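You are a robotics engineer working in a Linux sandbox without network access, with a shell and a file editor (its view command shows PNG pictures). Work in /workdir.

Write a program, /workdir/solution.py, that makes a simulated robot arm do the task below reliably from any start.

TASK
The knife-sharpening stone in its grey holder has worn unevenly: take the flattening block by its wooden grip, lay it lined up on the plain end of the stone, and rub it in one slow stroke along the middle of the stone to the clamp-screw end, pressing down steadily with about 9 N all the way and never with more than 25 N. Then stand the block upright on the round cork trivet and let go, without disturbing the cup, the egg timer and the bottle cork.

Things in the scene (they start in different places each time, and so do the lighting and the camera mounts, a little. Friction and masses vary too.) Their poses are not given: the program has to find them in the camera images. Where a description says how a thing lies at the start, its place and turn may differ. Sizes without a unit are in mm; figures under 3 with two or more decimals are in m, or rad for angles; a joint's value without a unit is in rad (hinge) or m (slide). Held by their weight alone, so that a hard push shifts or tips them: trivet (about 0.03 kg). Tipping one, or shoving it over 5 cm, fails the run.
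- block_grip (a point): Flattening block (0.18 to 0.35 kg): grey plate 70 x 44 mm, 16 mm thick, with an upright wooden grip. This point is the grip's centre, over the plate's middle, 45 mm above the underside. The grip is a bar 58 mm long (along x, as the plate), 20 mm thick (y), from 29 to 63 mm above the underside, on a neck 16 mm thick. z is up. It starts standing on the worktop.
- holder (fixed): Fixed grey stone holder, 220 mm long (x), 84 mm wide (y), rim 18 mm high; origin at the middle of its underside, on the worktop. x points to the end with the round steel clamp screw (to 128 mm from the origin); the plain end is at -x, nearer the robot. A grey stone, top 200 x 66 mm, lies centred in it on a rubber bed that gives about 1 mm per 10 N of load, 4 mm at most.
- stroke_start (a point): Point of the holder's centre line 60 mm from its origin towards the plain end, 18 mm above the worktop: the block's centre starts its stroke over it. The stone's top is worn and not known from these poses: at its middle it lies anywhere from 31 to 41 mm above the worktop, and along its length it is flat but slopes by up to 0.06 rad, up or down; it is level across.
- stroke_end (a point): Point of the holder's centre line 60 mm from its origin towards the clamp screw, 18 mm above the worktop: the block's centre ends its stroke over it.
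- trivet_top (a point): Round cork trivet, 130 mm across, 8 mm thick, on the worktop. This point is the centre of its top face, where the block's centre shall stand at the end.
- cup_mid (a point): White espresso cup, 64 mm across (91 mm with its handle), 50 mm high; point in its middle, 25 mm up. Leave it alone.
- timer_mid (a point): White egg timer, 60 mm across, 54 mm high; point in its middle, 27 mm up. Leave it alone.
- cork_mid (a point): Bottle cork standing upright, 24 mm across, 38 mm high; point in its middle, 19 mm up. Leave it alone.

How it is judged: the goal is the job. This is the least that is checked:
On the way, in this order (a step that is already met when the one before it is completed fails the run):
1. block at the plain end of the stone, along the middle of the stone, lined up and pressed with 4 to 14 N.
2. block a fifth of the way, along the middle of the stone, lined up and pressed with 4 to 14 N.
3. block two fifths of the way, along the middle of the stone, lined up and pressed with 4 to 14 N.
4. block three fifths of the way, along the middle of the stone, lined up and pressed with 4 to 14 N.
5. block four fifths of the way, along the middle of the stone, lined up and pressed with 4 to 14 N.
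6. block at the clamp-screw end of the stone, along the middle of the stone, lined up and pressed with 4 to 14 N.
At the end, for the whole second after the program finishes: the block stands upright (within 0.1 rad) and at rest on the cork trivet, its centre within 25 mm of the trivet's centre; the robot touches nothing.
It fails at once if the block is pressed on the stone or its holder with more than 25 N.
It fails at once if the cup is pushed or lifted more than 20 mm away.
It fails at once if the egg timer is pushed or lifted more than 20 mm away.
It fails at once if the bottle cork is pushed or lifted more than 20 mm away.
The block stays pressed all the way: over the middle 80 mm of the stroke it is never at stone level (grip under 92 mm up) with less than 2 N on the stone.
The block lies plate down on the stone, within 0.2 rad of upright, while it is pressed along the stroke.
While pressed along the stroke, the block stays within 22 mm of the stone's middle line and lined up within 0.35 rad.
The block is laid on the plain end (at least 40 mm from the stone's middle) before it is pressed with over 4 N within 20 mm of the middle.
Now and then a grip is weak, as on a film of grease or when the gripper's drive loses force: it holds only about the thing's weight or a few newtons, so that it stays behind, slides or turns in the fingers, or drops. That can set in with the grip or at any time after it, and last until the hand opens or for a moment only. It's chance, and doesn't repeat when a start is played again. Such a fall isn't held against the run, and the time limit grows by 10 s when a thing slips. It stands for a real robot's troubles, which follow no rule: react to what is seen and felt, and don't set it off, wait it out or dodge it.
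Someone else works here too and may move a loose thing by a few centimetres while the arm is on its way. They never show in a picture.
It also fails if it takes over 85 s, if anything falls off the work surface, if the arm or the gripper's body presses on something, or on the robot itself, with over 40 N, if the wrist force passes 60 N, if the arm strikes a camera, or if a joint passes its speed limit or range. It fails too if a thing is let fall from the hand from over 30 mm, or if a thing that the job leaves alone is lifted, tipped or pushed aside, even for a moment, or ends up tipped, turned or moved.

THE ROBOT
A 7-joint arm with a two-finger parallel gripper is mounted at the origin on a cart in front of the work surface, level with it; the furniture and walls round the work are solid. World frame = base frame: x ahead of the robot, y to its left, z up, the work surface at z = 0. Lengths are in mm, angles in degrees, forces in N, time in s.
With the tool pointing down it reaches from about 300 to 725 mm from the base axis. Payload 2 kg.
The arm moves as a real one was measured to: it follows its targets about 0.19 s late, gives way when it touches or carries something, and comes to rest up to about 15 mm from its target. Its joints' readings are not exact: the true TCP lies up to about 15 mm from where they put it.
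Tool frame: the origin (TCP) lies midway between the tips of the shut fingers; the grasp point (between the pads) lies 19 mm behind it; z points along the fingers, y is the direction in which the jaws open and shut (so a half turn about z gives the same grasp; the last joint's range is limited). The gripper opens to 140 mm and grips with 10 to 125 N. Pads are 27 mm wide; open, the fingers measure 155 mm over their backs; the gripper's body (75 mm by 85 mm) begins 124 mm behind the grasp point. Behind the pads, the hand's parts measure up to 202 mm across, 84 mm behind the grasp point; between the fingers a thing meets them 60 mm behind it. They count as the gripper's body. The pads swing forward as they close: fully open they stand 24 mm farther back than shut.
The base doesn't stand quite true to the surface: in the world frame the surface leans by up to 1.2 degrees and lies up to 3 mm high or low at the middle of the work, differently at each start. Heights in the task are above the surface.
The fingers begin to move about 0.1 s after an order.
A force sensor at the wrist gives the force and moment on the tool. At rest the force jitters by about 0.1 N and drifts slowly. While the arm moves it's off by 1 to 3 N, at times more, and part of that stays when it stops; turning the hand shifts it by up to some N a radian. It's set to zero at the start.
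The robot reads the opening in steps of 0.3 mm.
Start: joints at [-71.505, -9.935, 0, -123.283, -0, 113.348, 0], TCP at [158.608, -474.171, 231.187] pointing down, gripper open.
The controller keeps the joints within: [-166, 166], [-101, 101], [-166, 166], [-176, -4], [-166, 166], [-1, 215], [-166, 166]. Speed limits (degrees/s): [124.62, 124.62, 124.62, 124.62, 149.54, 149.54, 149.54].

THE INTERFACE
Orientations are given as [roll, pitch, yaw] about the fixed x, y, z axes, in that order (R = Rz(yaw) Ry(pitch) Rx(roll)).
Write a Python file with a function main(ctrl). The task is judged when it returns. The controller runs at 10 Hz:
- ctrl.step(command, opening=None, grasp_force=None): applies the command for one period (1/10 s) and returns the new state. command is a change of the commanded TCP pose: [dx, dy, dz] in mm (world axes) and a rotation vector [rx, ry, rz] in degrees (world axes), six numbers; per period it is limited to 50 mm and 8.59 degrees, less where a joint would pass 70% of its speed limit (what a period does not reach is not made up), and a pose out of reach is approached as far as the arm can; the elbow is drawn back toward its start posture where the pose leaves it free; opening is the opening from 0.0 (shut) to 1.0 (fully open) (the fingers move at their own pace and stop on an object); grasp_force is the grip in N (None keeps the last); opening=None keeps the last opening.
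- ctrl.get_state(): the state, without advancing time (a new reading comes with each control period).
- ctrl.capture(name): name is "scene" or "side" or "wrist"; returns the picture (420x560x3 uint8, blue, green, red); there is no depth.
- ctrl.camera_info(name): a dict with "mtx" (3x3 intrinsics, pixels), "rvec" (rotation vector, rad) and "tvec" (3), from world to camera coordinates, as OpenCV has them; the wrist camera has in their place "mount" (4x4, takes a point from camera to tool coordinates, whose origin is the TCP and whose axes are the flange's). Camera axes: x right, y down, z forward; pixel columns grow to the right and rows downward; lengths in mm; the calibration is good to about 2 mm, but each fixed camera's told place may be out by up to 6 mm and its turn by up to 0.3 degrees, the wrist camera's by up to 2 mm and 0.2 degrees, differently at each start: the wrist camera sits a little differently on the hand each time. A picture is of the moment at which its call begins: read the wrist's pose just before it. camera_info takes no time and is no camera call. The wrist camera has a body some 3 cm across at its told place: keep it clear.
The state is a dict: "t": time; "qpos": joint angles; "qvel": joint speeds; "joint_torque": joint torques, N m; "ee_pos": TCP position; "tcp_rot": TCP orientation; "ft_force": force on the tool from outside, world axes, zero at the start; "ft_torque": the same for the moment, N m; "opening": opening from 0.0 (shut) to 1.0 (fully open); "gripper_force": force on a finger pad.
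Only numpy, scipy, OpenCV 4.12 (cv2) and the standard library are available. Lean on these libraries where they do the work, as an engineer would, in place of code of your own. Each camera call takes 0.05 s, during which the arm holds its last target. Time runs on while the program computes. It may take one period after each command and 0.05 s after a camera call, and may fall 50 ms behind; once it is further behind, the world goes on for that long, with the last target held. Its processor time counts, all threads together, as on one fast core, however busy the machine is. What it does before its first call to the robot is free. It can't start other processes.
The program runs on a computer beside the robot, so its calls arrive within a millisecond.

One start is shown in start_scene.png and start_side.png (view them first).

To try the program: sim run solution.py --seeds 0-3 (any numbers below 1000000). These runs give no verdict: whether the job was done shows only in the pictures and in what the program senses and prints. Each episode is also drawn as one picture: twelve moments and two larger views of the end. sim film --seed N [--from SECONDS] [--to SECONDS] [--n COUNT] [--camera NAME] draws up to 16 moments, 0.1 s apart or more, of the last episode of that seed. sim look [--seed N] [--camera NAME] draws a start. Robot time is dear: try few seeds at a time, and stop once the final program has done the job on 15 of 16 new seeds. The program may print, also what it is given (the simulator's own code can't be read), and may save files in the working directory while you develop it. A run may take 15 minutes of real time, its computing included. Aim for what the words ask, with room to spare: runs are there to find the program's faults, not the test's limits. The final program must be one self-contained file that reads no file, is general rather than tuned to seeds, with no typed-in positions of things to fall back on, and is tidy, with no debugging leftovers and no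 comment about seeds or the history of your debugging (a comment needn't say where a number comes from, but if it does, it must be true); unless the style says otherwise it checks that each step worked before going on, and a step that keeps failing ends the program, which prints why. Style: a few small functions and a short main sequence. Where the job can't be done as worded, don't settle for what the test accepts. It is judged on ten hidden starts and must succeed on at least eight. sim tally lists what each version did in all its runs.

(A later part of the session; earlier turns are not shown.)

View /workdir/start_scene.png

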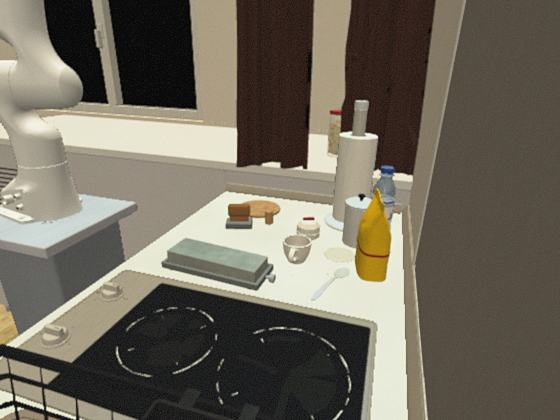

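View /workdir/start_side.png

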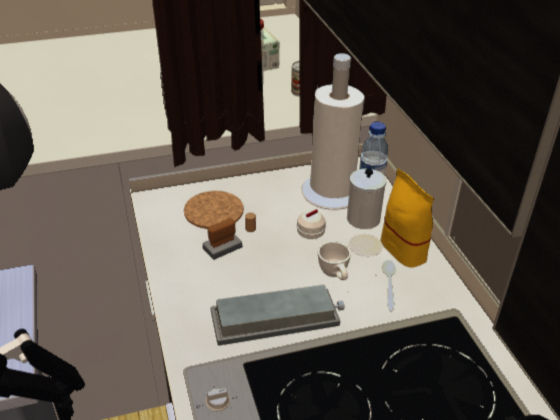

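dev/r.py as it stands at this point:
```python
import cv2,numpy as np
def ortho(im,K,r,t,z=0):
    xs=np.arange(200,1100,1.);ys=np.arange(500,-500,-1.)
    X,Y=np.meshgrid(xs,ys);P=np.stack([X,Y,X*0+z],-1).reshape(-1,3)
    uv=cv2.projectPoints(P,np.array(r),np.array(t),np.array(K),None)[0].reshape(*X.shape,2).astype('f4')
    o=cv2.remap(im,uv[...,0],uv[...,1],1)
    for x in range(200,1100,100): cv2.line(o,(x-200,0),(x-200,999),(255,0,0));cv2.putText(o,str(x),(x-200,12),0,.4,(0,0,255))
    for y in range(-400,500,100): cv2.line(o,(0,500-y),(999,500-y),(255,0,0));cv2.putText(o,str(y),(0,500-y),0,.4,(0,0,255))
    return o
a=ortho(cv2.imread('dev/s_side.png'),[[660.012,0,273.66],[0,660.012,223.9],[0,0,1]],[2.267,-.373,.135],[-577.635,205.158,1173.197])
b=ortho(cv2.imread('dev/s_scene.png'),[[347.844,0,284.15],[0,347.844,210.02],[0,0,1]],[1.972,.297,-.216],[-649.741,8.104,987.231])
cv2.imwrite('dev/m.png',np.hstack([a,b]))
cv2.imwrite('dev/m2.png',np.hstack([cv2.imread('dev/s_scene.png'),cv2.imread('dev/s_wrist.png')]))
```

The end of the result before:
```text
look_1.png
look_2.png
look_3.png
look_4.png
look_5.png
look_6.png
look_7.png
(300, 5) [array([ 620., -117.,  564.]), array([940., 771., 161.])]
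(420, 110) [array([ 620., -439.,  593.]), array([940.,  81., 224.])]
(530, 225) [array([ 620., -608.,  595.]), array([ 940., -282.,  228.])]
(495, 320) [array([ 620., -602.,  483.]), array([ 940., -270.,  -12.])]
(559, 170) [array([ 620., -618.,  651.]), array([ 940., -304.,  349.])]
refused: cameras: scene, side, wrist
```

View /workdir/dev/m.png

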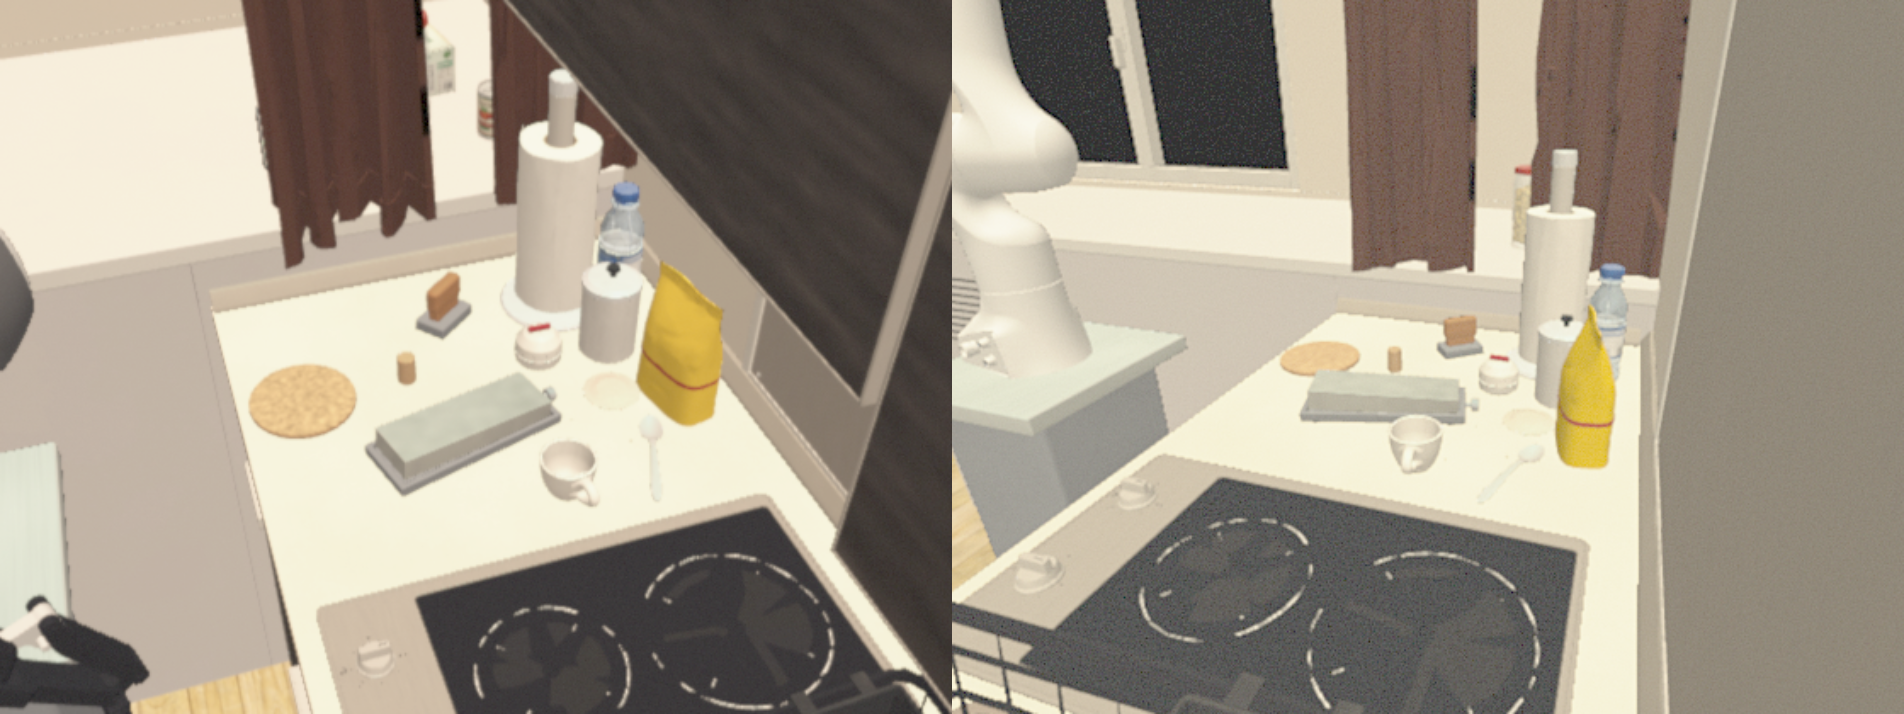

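```bash
cd /workdir; cat > dev/p1.py <<'E'
import numpy as np, cv2, pickle
from scipy.spatial.transform import Rotation as Rot
def down(yaw): return Rot.from_euler('xyz',[180,0,yaw],degrees=True)
def main(ctrl):
    np.set_printoptions(precision=2,suppress=True,linewidth=200)
    s=ctrl.get_state(); cp=np.array(s['ee_pos']); cr=Rot.from_euler('xyz',s['tcp_rot'],degrees=True)
    D=dict(info={n:ctrl.camera_info(n) for n in ['scene','side','wrist']},shots=[],log=[])
    D['side']=ctrl.capture('side');D['scene']=ctrl.capture('scene')
    def mv(p,r,T,op=None,wait=8):
        nonlocal cp,cr
        p0,r0=cp,cr;n=int(T*10);rv=(r*r0.inv()).as_rotvec()
        for i in range(1,n+1+wait):
            u=min(i/n,1);u=u*u*(3-2*u)
            pn=p0+(np.array(p)-p0)*u;rn=Rot.from_rotvec(rv*u)*r0
            s=ctrl.step(np.r_[pn-cp,(rn*cr.inv()).as_rotvec(degrees=True)],op);cp,cr=pn,rn
            D['log'].append((cp,cr.as_rotvec(),s))
        print(round(s['t'],1),p,s['ee_pos']-cp,(Rot.from_euler('xyz',s['tcp_rot'],degrees=True)*cr.inv()).as_rotvec(degrees=True),s['ft_force'],s['ft_torque'],s['qpos'].round())
    def shot():
        s=ctrl.get_state();D['shots'].append((s,ctrl.capture('wrist')))
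    mv([400,-250,260],down(-30),2,0.4,0)
    for p in ([520,-60,240],[540,170,240],[620,170,200],[520,120,130]):
        mv(p,down(0),1.6);shot()
    key=int(abs(D['info']['side']['tvec'][0])*100)
    print(key)
    pickle.dump(D,open(f'/workdir/dev/a_{key}.pkl','wb'))
E
sim run dev/p1.py --seeds 1-3
python3 -c "
import glob,pickle,cv2,numpy as np
cv2.imwrite('dev/m.png',np.vstack([np.hstack([i for s,i in pickle.load(open(f,'rb'))['shots']]) for f in glob.glob('dev/a_*.pkl')]))"
```

View /workdir/dev/m.png

```text
seed 1: ran (13.2 s)
  peaks (forces smoothed over 0.04 s; joint_speed as a share of its limit): {'wrist_N': 0.89, 'joint_speed': 0.23}
  printed:
    2.1 [400, -250, 260] [-8.37 -9.62 -4.37] [-1.51 -0.09 -2.03] [ 0.47  1.21 -0.22] [ 0.05 -0.04  0.02] [ -48.  -17.   14. -127.    3.  111.   -4.]
    4.5 [520, -60, 240] [-5.92  3.56 -2.28] [ 0.64  0.25 -0.92] [0.1  0.98 0.04] [-0.13 -0.04  0.01] [ -22.   -7.   15. -119.    3.  112.   -7.]
    7.0 [540, 170, 240] [-2.35  1.3  -3.11] [ 0.89 -0.28  0.59] [0.36 1.21 0.05] [-0.14 -0.04  0.02] [   3.    0.   15. -111.    1.  112.   16.]
    9.4 [620, 170, 200] [-6.28 -0.17 -2.11] [ 0.45  0.38 -0.42] [ 0.03  0.91 -0.12] [-0.12 -0.07  0.01] [ 10.  15.   6. -97.  -1. 112.  16.]
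    11.8 [520, 120, 130] [ 2.54 -3.19 -3.58] [-0.94  0.73 -0.63] [0.44 0.44 0.1 ] [-0.06 -0.08  0.02] [  11.    3.    2. -124.   -1.  126.   14.]
    57763
seed 2: ran (13.2 s)
  peaks (forces smoothed over 0.04 s; joint_speed as a share of its limit): {'wrist_N': 0.85, 'joint_speed': 0.23}; upsets: ['block was moved 19 mm at 9.9 s']
  printed:
    2.1 [400, -250, 260] [-8.37 -9.6  -4.37] [-1.5  -0.09 -2.03] [ 0.65  0.55 -0.56] [ 0.07 -0.04  0.01] [ -48.  -17.   14. -127.    3.  111.   -4.]
    4.5 [520, -60, 240] [-5.94  3.56 -2.23] [ 0.64  0.25 -0.92] [0.17 0.54 0.69] [-0.13 -0.04 -0.01] [ -22.   -7.   15. -119.    3.  112.   -7.]
    7.0 [540, 170, 240] [-2.4   1.32 -3.1 ] [ 0.89 -0.28  0.59] [-0.05  0.16 -0.15] [-0.13 -0.04 -0.02] [   3.    0.   15. -111.    1.  112.   16.]
    9.4 [620, 170, 200] [-6.33 -0.2  -2.1 ] [ 0.45  0.38 -0.42] [-0.09  0.12  0.07] [-0.11 -0.07  0.  ] [ 10.  15.   6. -97.  -1. 112.  16.]
    11.8 [520, 120, 130] [ 2.54 -3.15 -3.58] [-0.94  0.73 -0.64] [ 0.23 -0.11  0.38] [-0.06 -0.08 -0.01] [  11.    3.    2. -124.   -1.  126.   14.]
    58248
seed 3: ran (13.2 s)
  peaks (forces smoothed over 0.04 s; joint_speed as a share of its limit): {'wrist_N': 0.88, 'joint_speed': 0.23}; upsets: ['block was moved 25 mm at 3.5 s']
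  printed:
    2.1 [400, -250, 260] [-8.39 -9.62 -4.4 ] [-1.5  -0.09 -2.03] [-1.18  0.08  0.1 ] [ 0.06 -0.03  0.01] [ -48.  -17.   14. -127.    3.  111.   -4.]
    4.5 [520, -60, 240] [-5.97  3.59 -2.27] [ 0.64  0.25 -0.91] [-0.76 -0.09 -0.17] [-0.13 -0.04 -0.  ] [ -22.   -7.   15. -119.    3.  112.   -7.]
    7.0 [540, 170, 240] [-2.4   1.24 -3.11] [ 0.89 -0.29  0.59] [-0.57  0.25 -0.18] [-0.13 -0.02 -0.  ] [   3.    0.   15. -111.    1.  112.   16.]
    9.4 [620, 170, 200] [-6.36 -0.2  -2.13] [ 0.45  0.38 -0.42] [-0.72 -0.08 -0.38] [-0.12 -0.06  0.  ] [ 10.  15.   6. -97.  -1. 112.  16.]
    11.8 [520, 120, 130] [ 2.52 -3.16 -3.62] [-0.94  0.73 -0.63] [-0.41 -0.11 -0.87] [-0.06 -0.07 -0.01] [  11.    3.    2. -124.   -1.  126.   14.]
    58518
seed 1 drawn, picture: /workdir/pics/film_4_1.png
seed 2 drawn, picture: /workdir/pics/film_4_2.png
seed 3 drawn, picture: /workdir/pics/film_4_3.png
3 run
```

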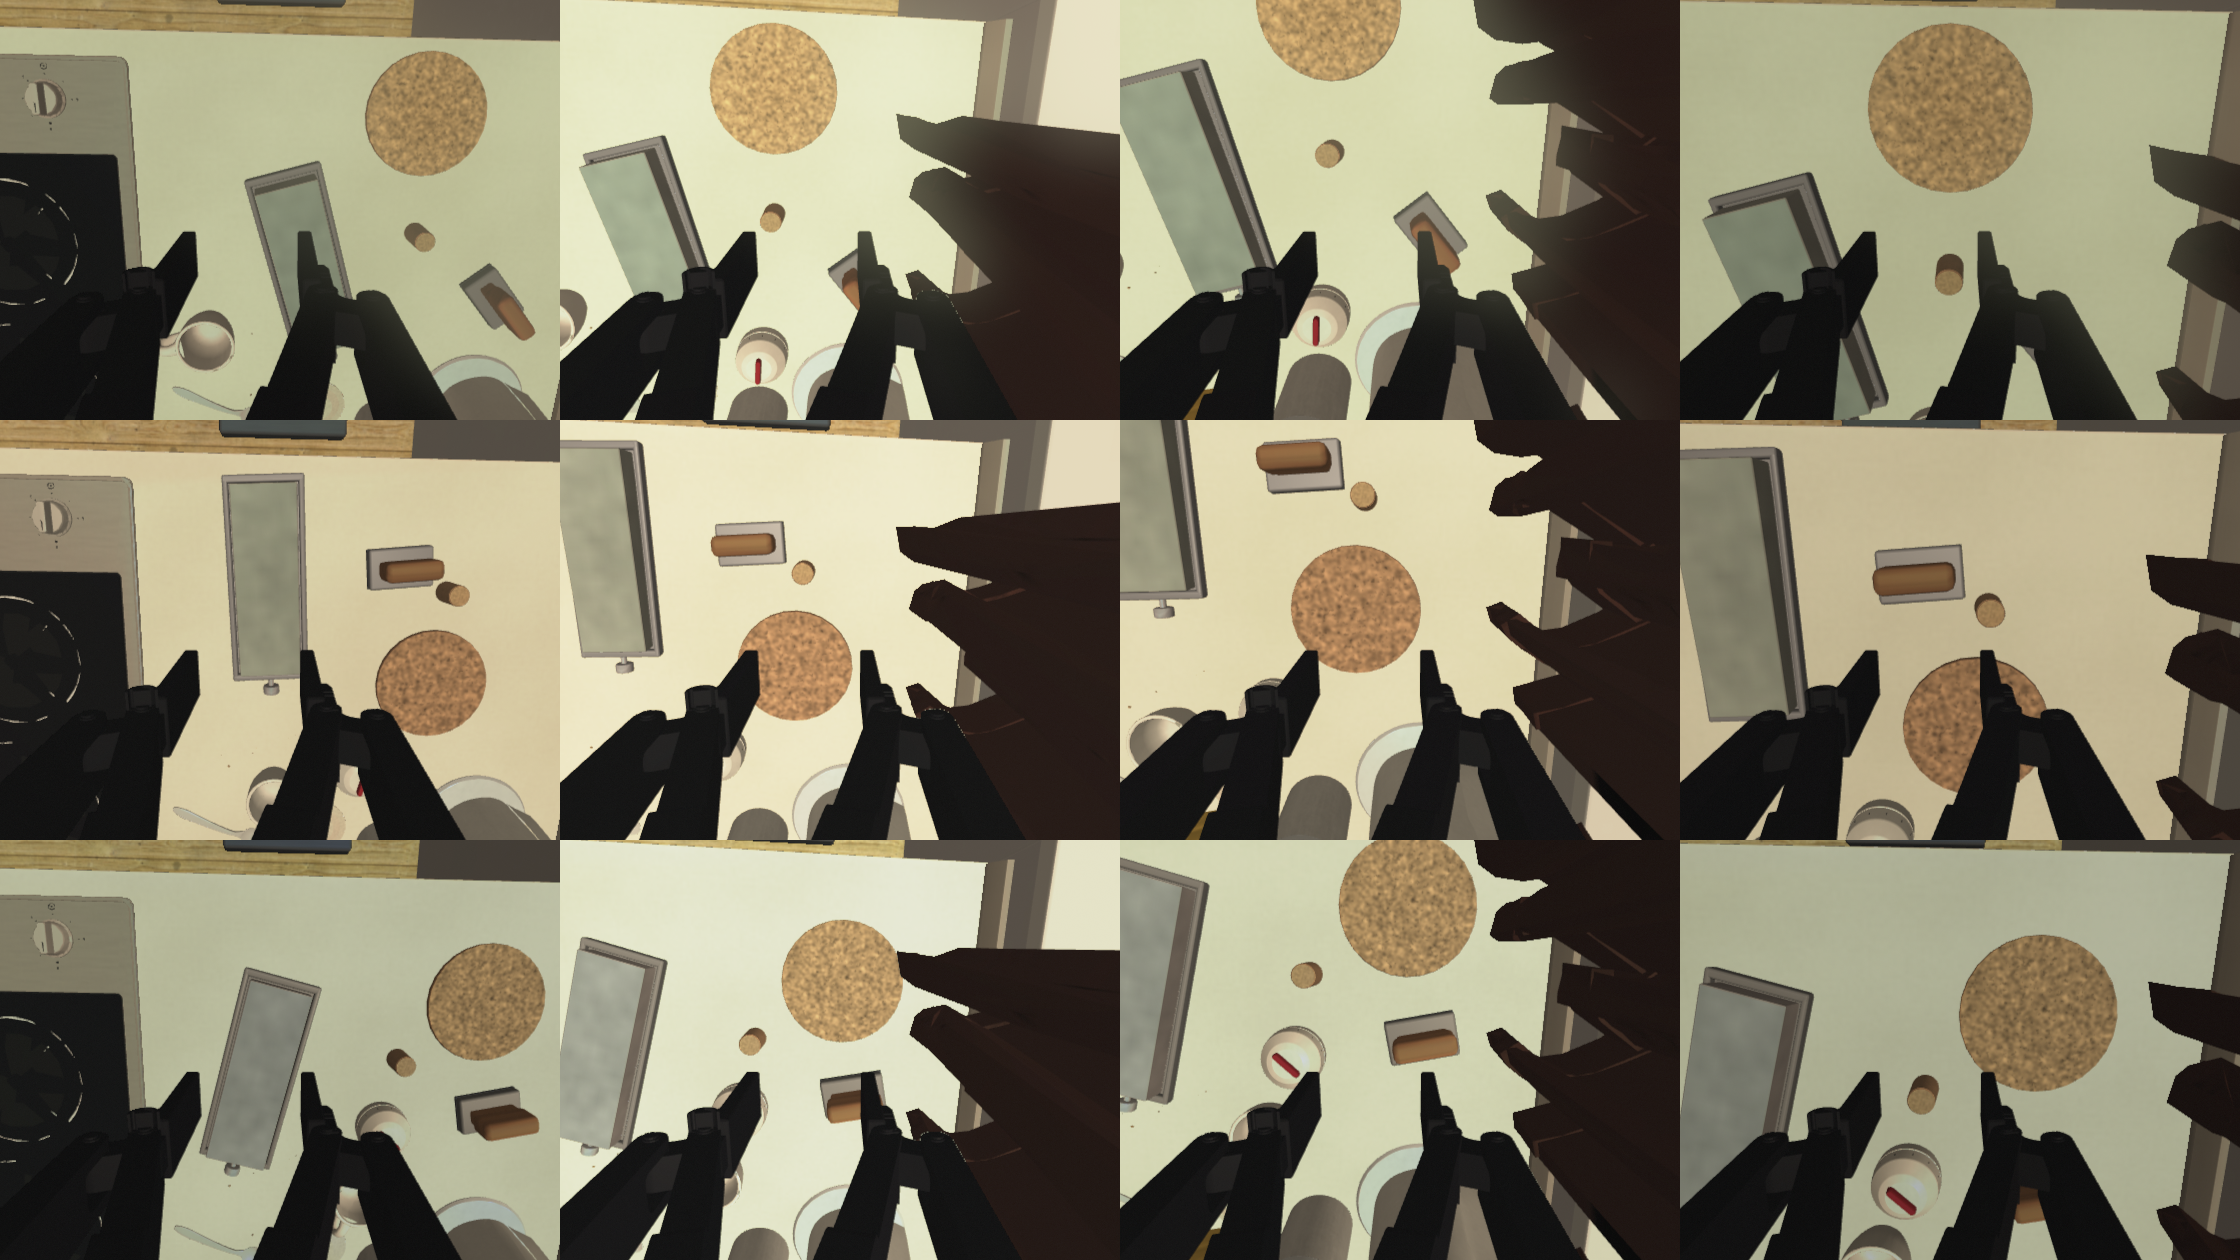

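```bash
cd /workdir; cat > dev/t.py <<'E'
import pickle,numpy as np,cv2
from scipy.spatial.transform import Rotation as Rot
D=pickle.load(open('dev/a_57763.pkl','rb'));w=D['info']['wrist']
def P(s):
    T=np.eye(4);T[:3,:3]=Rot.from_euler('xyz',s['tcp_rot'],degrees=True).as_matrix();T[:3,3]=s['ee_pos']
    return w['mtx']@np.linalg.inv(T@w['mount'])[:3]
Ps=[P(s) for s,i in D['shots']]
def tri(a,pa,b,pb):
    X=cv2.triangulatePoints(Ps[a],Ps[b],np.array(pa,float),np.array(pb,float)).ravel();return (X[:3]/X[3]).round()
print(tri(1,(337,115),3,(470,146)),tri(1,(350,197),3,(488,256)),tri(1,(347,275),2,(367,198)),tri(1,(347,275),3,(477,375)))
L=D['log']
for i in range(20,48): print(i,(L[i][0]).round(1),(L[i][2]['ee_pos']-L[i][0]).round(1),L[i][2]['ft_force'].round(1),L[i][2]['ft_torque'].round(2),round(L[i][2]['opening'],3))
print([round(l[2]['opening'],3) for l in L[:15]])
E
python3 dev/t.py; for s in 7 8 9 10 11 12 13 14 15 16 17 18; do sim look --seed $s --camera side; done >/dev/null; python3 -c "
import cv2,numpy as np
I=[cv2.imread(f'pics/look_{i}.png')[120:380,100:460] for i in range(8,20)]
cv2.imwrite('dev/m.png',cv2.resize(np.vstack([np.hstack(I[i:i+4]) for i in (0,4,8)]),None,fx=1.3,fy=1.3))"; ls pics
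```

View /workdir/dev/m.png

View /workdir/pics/film_4_1.png

```text
[466. 232. 133.] [529. 246. 133.] [600. 247. 134.] [597. 246. 138.]
20 [ 401.3 -247.9  259.8] [-5.3 -7.3 -3.2] [ 1.2  1.4 -1. ] [ 0.05 -0.04  0.01] 0.4
21 [ 405.2 -241.8  259.1] [ -6.5 -10.7  -2.5] [0.9 0.9 0.2] [-0.02  0.    0.01] 0.4
22 [ 411.1 -232.5  258.2] [-10.2 -17.1  -2.2] [ 0.3 -0.5  0.9] [-0.07  0.04  0.01] 0.4
23 [ 418.8 -220.3  256.9] [-14.4 -23.6  -1.9] [0.5 0.5 0.1] [-0.09  0.05 -0.01] 0.4
24 [ 427.8 -205.9  255.4] [-18.1 -28.7  -1.4] [-0.7  0.9  0.6] [-0.08  0.03  0.  ] 0.4
25 [ 438.  -189.9  253.7] [-21.2 -32.3  -0.7] [ 0.1 -1.4  1.3] [-0.09  0.03  0.01] 0.4
26 [ 448.8 -172.7  251.9] [-23.7 -34.5  -0.1] [-0.4 -0.4  1.9] [-0.08  0.01  0.  ] 0.4
27 [ 460. -155.  250.] [-25.7 -35.3   0.5] [-0.8  1.   0.2] [-0.06 -0.01  0.01] 0.4
28 [ 471.2 -137.3  248.1] [-27.2 -34.8   0.9] [-1.3 -0.2 -0.4] [-0.05 -0.02  0.01] 0.4
29 [ 482.  -120.1  246.3] [-28.1 -33.5   1.2] [ 0.2  0.1 -0.7] [-0.04 -0.01  0.02] 0.4
30 [ 492.2 -104.1  244.6] [-27.9 -31.3   1.3] [ 2.2  0.7 -2.1] [-0.05 -0.05  0.02] 0.4
31 [501.2 -89.7 243.1] [-26.6 -28.1   1.2] [ 0.3  1.8 -1. ] [-0.05 -0.06  0.01] 0.4
32 [508.9 -77.5 241.8] [-24.4 -23.8   0.8] [ 1.  -0.1  0.1] [-0.04 -0.07  0.02] 0.4
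33 [514.8 -68.2 240.9] [-21.5 -18.3   0.2] [-0.4  1.3 -0.8] [-0.03 -0.06  0.02] 0.4
34 [518.7 -62.1 240.2] [-17.9 -11.7  -0.5] [ 0.5  0.9 -2. ] [-0.04 -0.07  0.01] 0.4
35 [520. -60. 240.] [-13.4  -4.2  -1.4] [ 0.2  0.7 -1.5] [-0.03 -0.08  0.02] 0.4
36 [520. -60. 240.] [-9.4  2.3 -2.3] [ 1.3  1.3 -0.2] [-0.05 -0.08  0.03] 0.4
37 [520. -60. 240.] [-7.2  5.  -2.8] [-0.2  1.3 -0.1] [-0.06 -0.07  0.02] 0.4
38 [520. -60. 240.] [-6.3  5.  -2.9] [ 0.1  1.  -0.1] [-0.12 -0.05  0.01] 0.4
39 [520. -60. 240.] [-6.   4.1 -2.7] [-0.1  1.  -0.3] [-0.12 -0.05  0.03] 0.4
40 [520. -60. 240.] [-5.9  3.4 -2.5] [ 0.1  0.7 -0.1] [-0.14 -0.05  0.02] 0.4
41 [520. -60. 240.] [-5.9  3.3 -2.4] [ 0.1  1.  -0.1] [-0.14 -0.04  0.01] 0.4
42 [520. -60. 240.] [-5.9  3.4 -2.3] [-0.  1.  0.] [-0.12 -0.04  0.01] 0.4
43 [520. -60. 240.] [-5.9  3.6 -2.3] [0.1 1.  0. ] [-0.13 -0.04  0.01] 0.4
44 [520.2 -57.4 240. ] [-6.1  1.1 -2.3] [ 0.2  0.4 -0.1] [-0.14 -0.04  0.01] 0.4
45 [520.9 -50.1 240. ] [-6.7 -5.4 -2.3] [0.3 0.6 0.1] [-0.18 -0.04  0.01] 0.4
46 [521.8 -38.8 240. ] [ -7.4 -13.8  -2.4] [0.8 0.1 0.5] [-0.21 -0.05  0.01] 0.4
47 [523.1 -24.1 240. ] [ -8.  -21.8  -2.4] [-0.6 -1.1 -0.4] [-0.22 -0.04  0.01] 0.4
[0.999, 0.84, 0.661, 0.484, 0.4, 0.4, 0.4, 0.4, 0.4, 0.4, 0.4, 0.4, 0.4, 0.4, 0.4]
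film_4_1.png
film_4_2.png
film_4_3.png
look_1.png
look_10.png
look_11.png
look_12.png
look_13.png
look_14.png
look_15.png
look_16.png
look_17.png
look_18.png
look_19.png
look_2.png
look_20.png
look_3.png
look_4.png
look_5.png
look_6.png
look_7.png
look_9.png
[ WARN:0@0.013] global loadsave.cpp:275 findDecoder imread_('pics/look_8.png'): can't open/read file: check file path/integrity
Traceback (most recent call last):
  File "<string>", line 3, in <module>
    I=[cv2.imread(f'pics/look_{i}.png')[120:380,100:460] for i in range(8,20)]
       ~~~~~~~~~~~~~~~~~~~~~~~~~~~~~~~~^^^^^^^^^^^^^^^^^
TypeError: 'NoneType' object is not subscriptable
```

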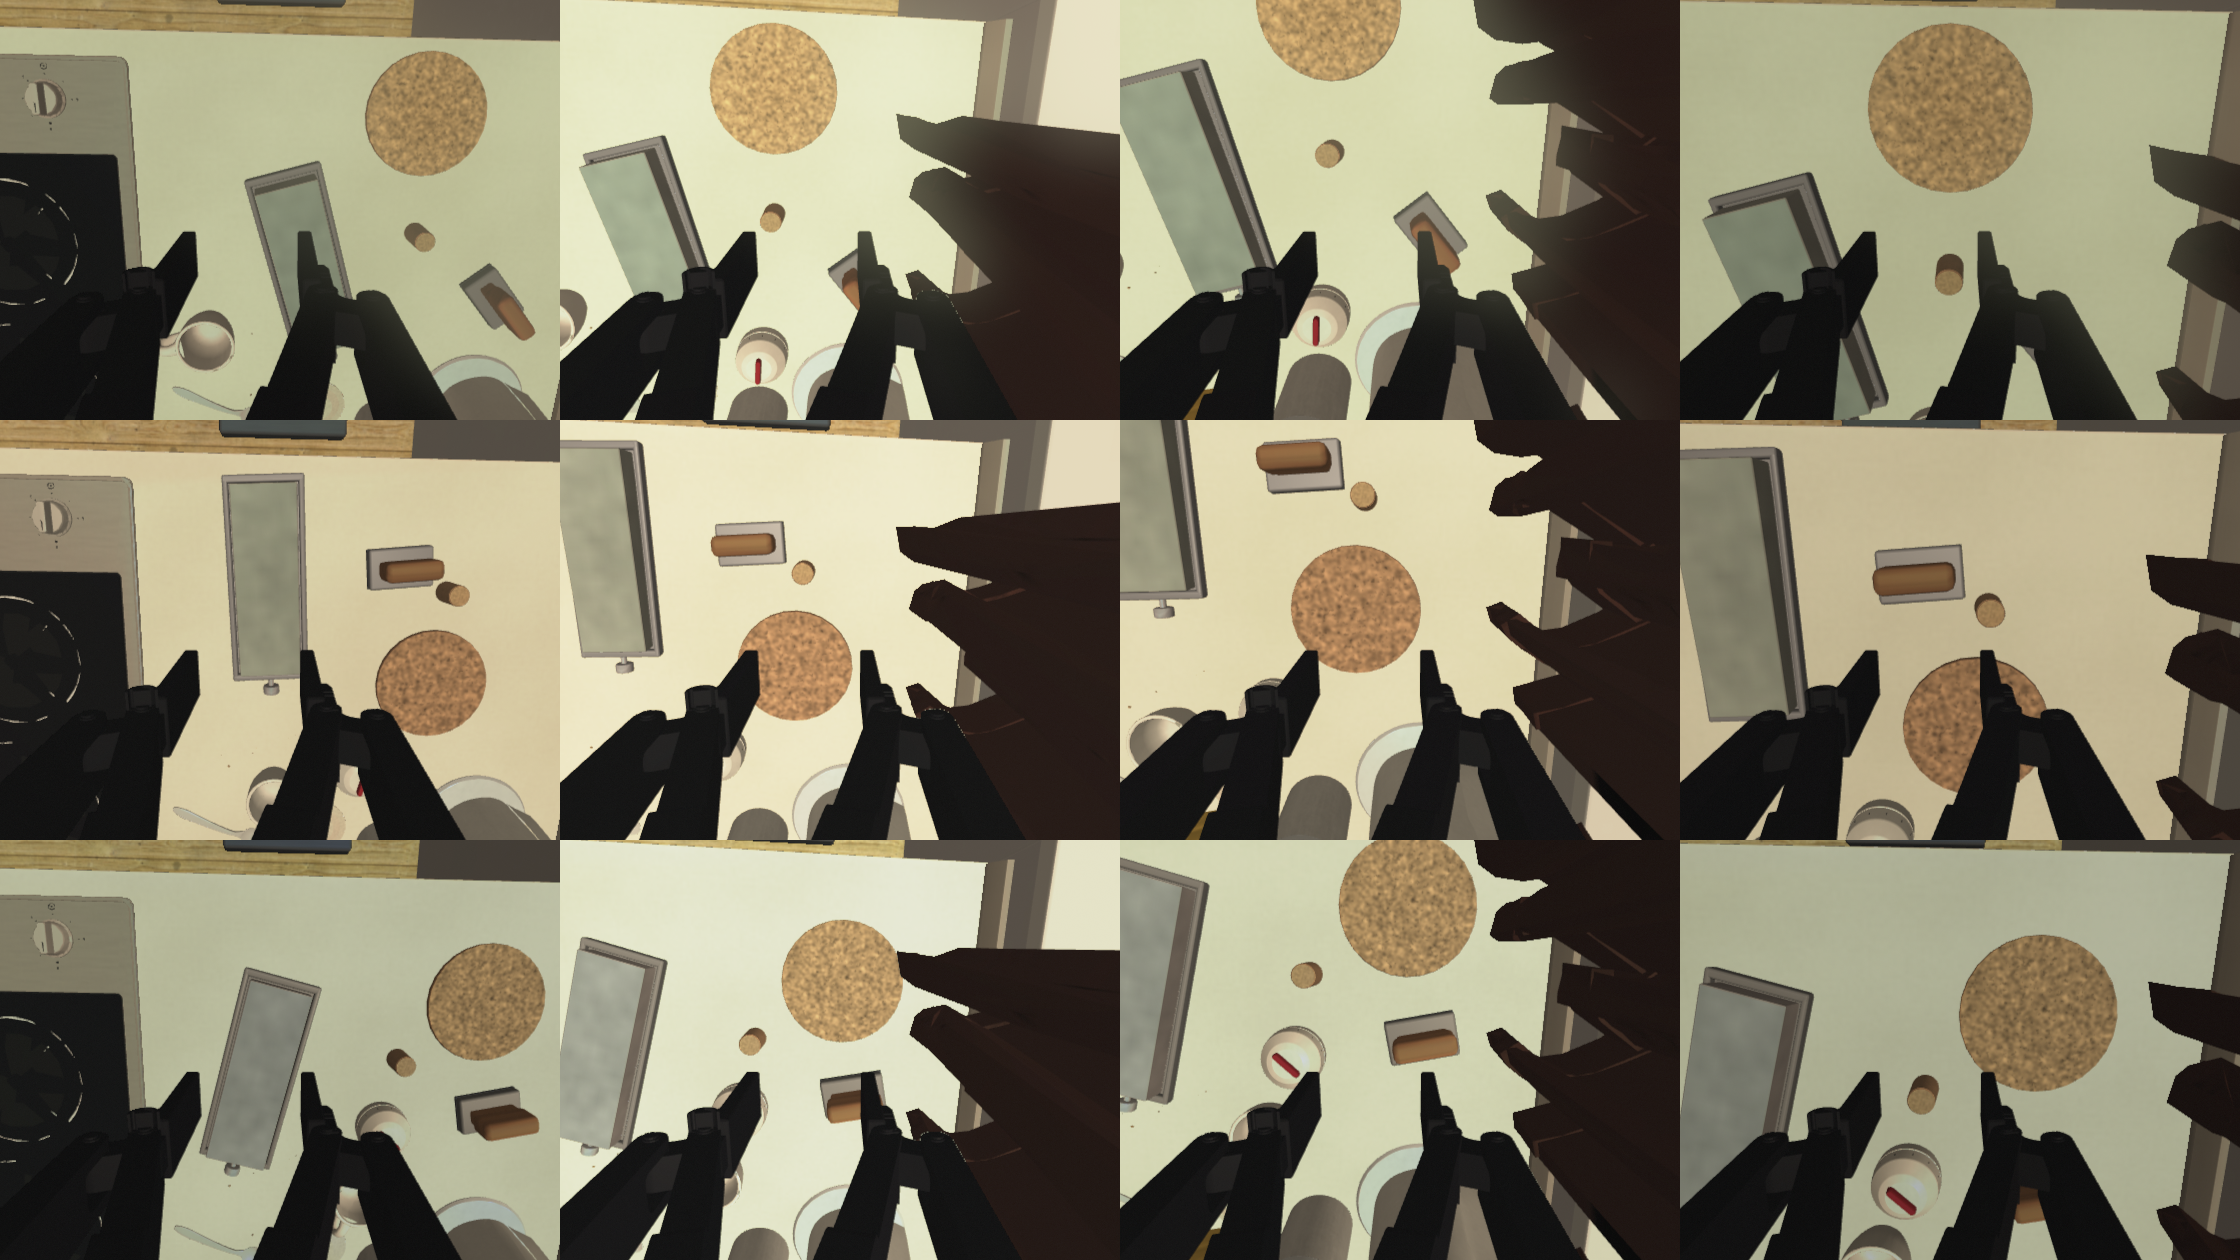

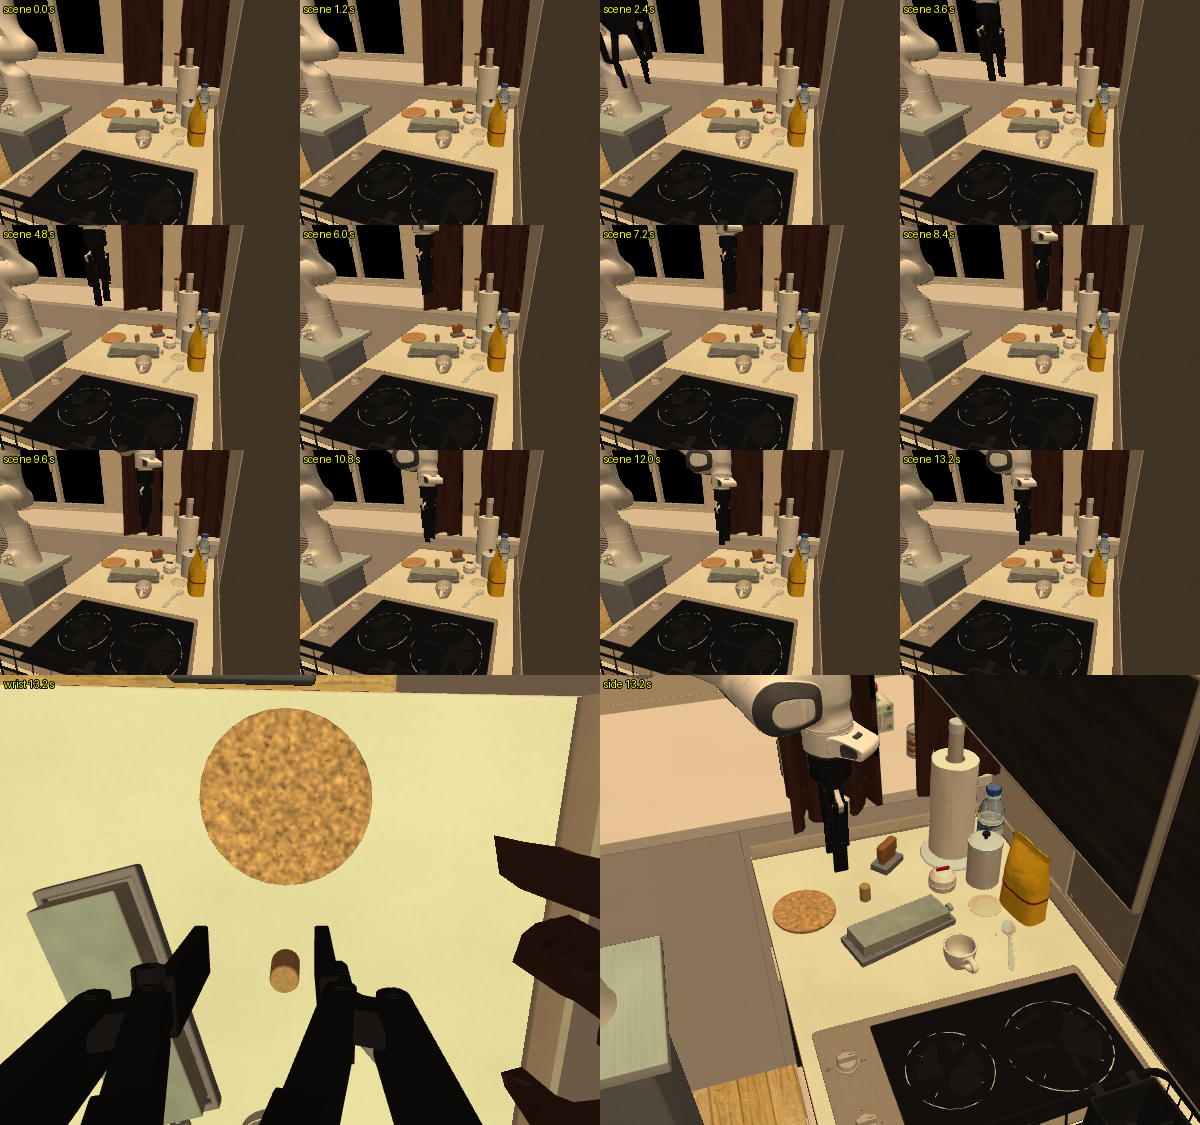

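```bash
cd /workdir; python3 -c "
import cv2,numpy as np
I=[cv2.imread(f'pics/look_{i}.png')[120:380,100:460] for i in range(9,21)]
cv2.imwrite('dev/m.png',cv2.resize(np.vstack([np.hstack(I[i:i+4]) for i in (0,4,8)]),None,fx=1.3,fy=1.3))"
python3 - <<'E'
s=open('/workdir/dev/p1.py').read()
s=s[:s.index("    mv([400")]+'''    mv([400,-250,260],down(-30),2,1,0)
    for p in ([560,-60,260],[580,60,260],[660,60,220]):
        mv(p,down(0),1.3);shot()
    mv([540,150,110],down(0),1.5,0.2);shot()
    for y in range(160,270,10):
        mv([540,y,110],down(0),.5,wait=2)
        if y%30==10: shot()
        st=ctrl.get_state()
        if np.linalg.norm(st['ft_force'])>6 or abs(st['ee_pos'][1]-y)>12: break
    key=int(abs(D['info']['side']['tvec'][0])*100)
    pickle.dump(D,open(f'/workdir/dev/b_{key}.pkl','wb'))
'''
open('/workdir/dev/p2.py','w').write(s)
E
sim run dev/p2.py --seeds 4
python3 -c "
import glob,pickle,cv2,numpy as np
I=[i for s,i in pickle.load(open(glob.glob('dev/b_*.pkl')[0],'rb'))['shots']];I+=[I[0]*0]*8
cv2.imwrite('dev/m2.png',np.vstack([np.hstack(I[:4]),np.hstack(I[4:8])]))"
```

View /workdir/dev/m.png

View /workdir/dev/m2.png

```text
seed 4: ran (20.1 s)
  peaks (forces smoothed over 0.04 s; joint_speed as a share of its limit): {'wrist_N': 5.9, 'joint_speed': 0.26}
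  printed:
    2.1 [400, -250, 260] [-8.4  -9.61 -4.42] [-1.51 -0.08 -2.03] [ 0.28 -0.08  0.9 ] [ 0.06 -0.06  0.  ] [ -48.  -17.   14. -127.    3.  111.   -4.]
    4.2 [560, -60, 260] [-11.58  -1.84  -3.11] [ 0.38 -1.06 -1.36] [0.89 0.08 0.02] [-0.13 -0.02  0.  ] [ -23.   -3.   16. -112.    1.  110.   -6.]
    6.3 [580, 60, 260] [-0.09  1.87 -3.63] [ 0.81 -0.71  0.65] [ 0.55 -0.16 -0.12] [-0.14 -0.04  0.  ] [  -6.    3.   12. -105.    0.  108.    5.]
    8.5 [660, 60, 220] [-8.02 -1.16 -2.46] [ 0.63 -0.39  0.44] [ 0.47  0.55 -0.25] [-0.12 -0.06 -0.  ] [  0.  18.   5. -91.  -1. 109.   5.]
    10.8 [540, 150, 110] [ 2.55 -1.81 -4.03] [-0.29  0.83  0.89] [ 0.51  0.27 -0.01] [-0.08 -0.1   0.  ] [  10.    9.    5. -120.   -1.  128.   15.]
    11.6 [540, 160, 110] [ 0.18 -2.06 -4.02] [-0.38  0.74  1.02] [ 0.64  0.18 -0.4 ] [-0.06 -0.09  0.01] [  12.    9.    5. -120.   -1.  128.   16.]
    12.3 [540, 170, 110] [-2.09 -3.12 -3.97] [-0.44  0.66  1.03] [1.25 0.21 0.51] [-0.04 -0.1   0.01] [  13.    9.    4. -120.   -1.  128.   17.]
    13.1 [540, 180, 110] [-4.5  -4.24 -3.91] [-0.48  0.57  1.04] [0.49 0.18 0.43] [-0.06 -0.08  0.01] [  15.    9.    4. -120.   -1.  128.   18.]
    13.8 [540, 190, 110] [-5.14 -4.8  -1.95] [-0.45  0.3   1.05] [ 0.74 -0.05 -0.08] [-0.04 -0.09  0.01] [  16.    9.    3. -120.   -1.  128.   19.]
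    14.5 [540, 200, 110] [-5.45 -5.19 -0.73] [-0.41  0.08  1.05] [ 0.79 -0.04  0.52] [-0.04 -0.09  0.  ] [  17.    9.    3. -119.   -1.  128.   20.]
    15.2 [540, 210, 110] [-4.73 -5.1  -1.  ] [-0.37 -0.05  1.05] [ 1.05 -0.31 -0.06] [-0.06 -0.07  0.02] [  18.    9.    3. -119.   -1.  128.   21.]
    15.9 [540, 220, 110] [-3.99 -4.87 -1.19] [-0.31 -0.2   1.05] [ 0.63 -0.33  0.38] [-0.07 -0.06  0.01] [  19.   10.    3. -118.   -1.  128.   22.]
    16.6 [540, 230, 110] [-3.16 -4.63 -1.36] [-0.24 -0.36  1.05] [ 1.28  0.2  -0.28] [-0.06 -0.06  0.  ] [  20.   10.    3. -117.   -1.  128.   23.]
    17.4 [540, 240, 110] [-2.3  -4.31 -1.54] [-0.16 -0.52  1.05] [0.82 0.29 0.41] [-0.07 -0.05  0.01] [  21.   11.    3. -116.   -1.  128.   23.]
    18.1 [540, 250, 110] [-1.38 -3.91 -1.71] [-0.06 -0.69  1.06] [ 0.72 -0.27  0.47] [-0.07 -0.05  0.01] [  22.   12.    2. -116.   -1.  128.   24.]
    18.8 [540, 260, 110] [-0.47 -3.49 -1.91] [ 0.04 -0.87  1.05] [ 0.44 -0.07 -0.08] [-0.06 -0.04  0.01] [  23.   12.    2. -115.   -1.  128.   25.]
seed 4 drawn, picture: /workdir/pics/film_5_4.png
1 run
```

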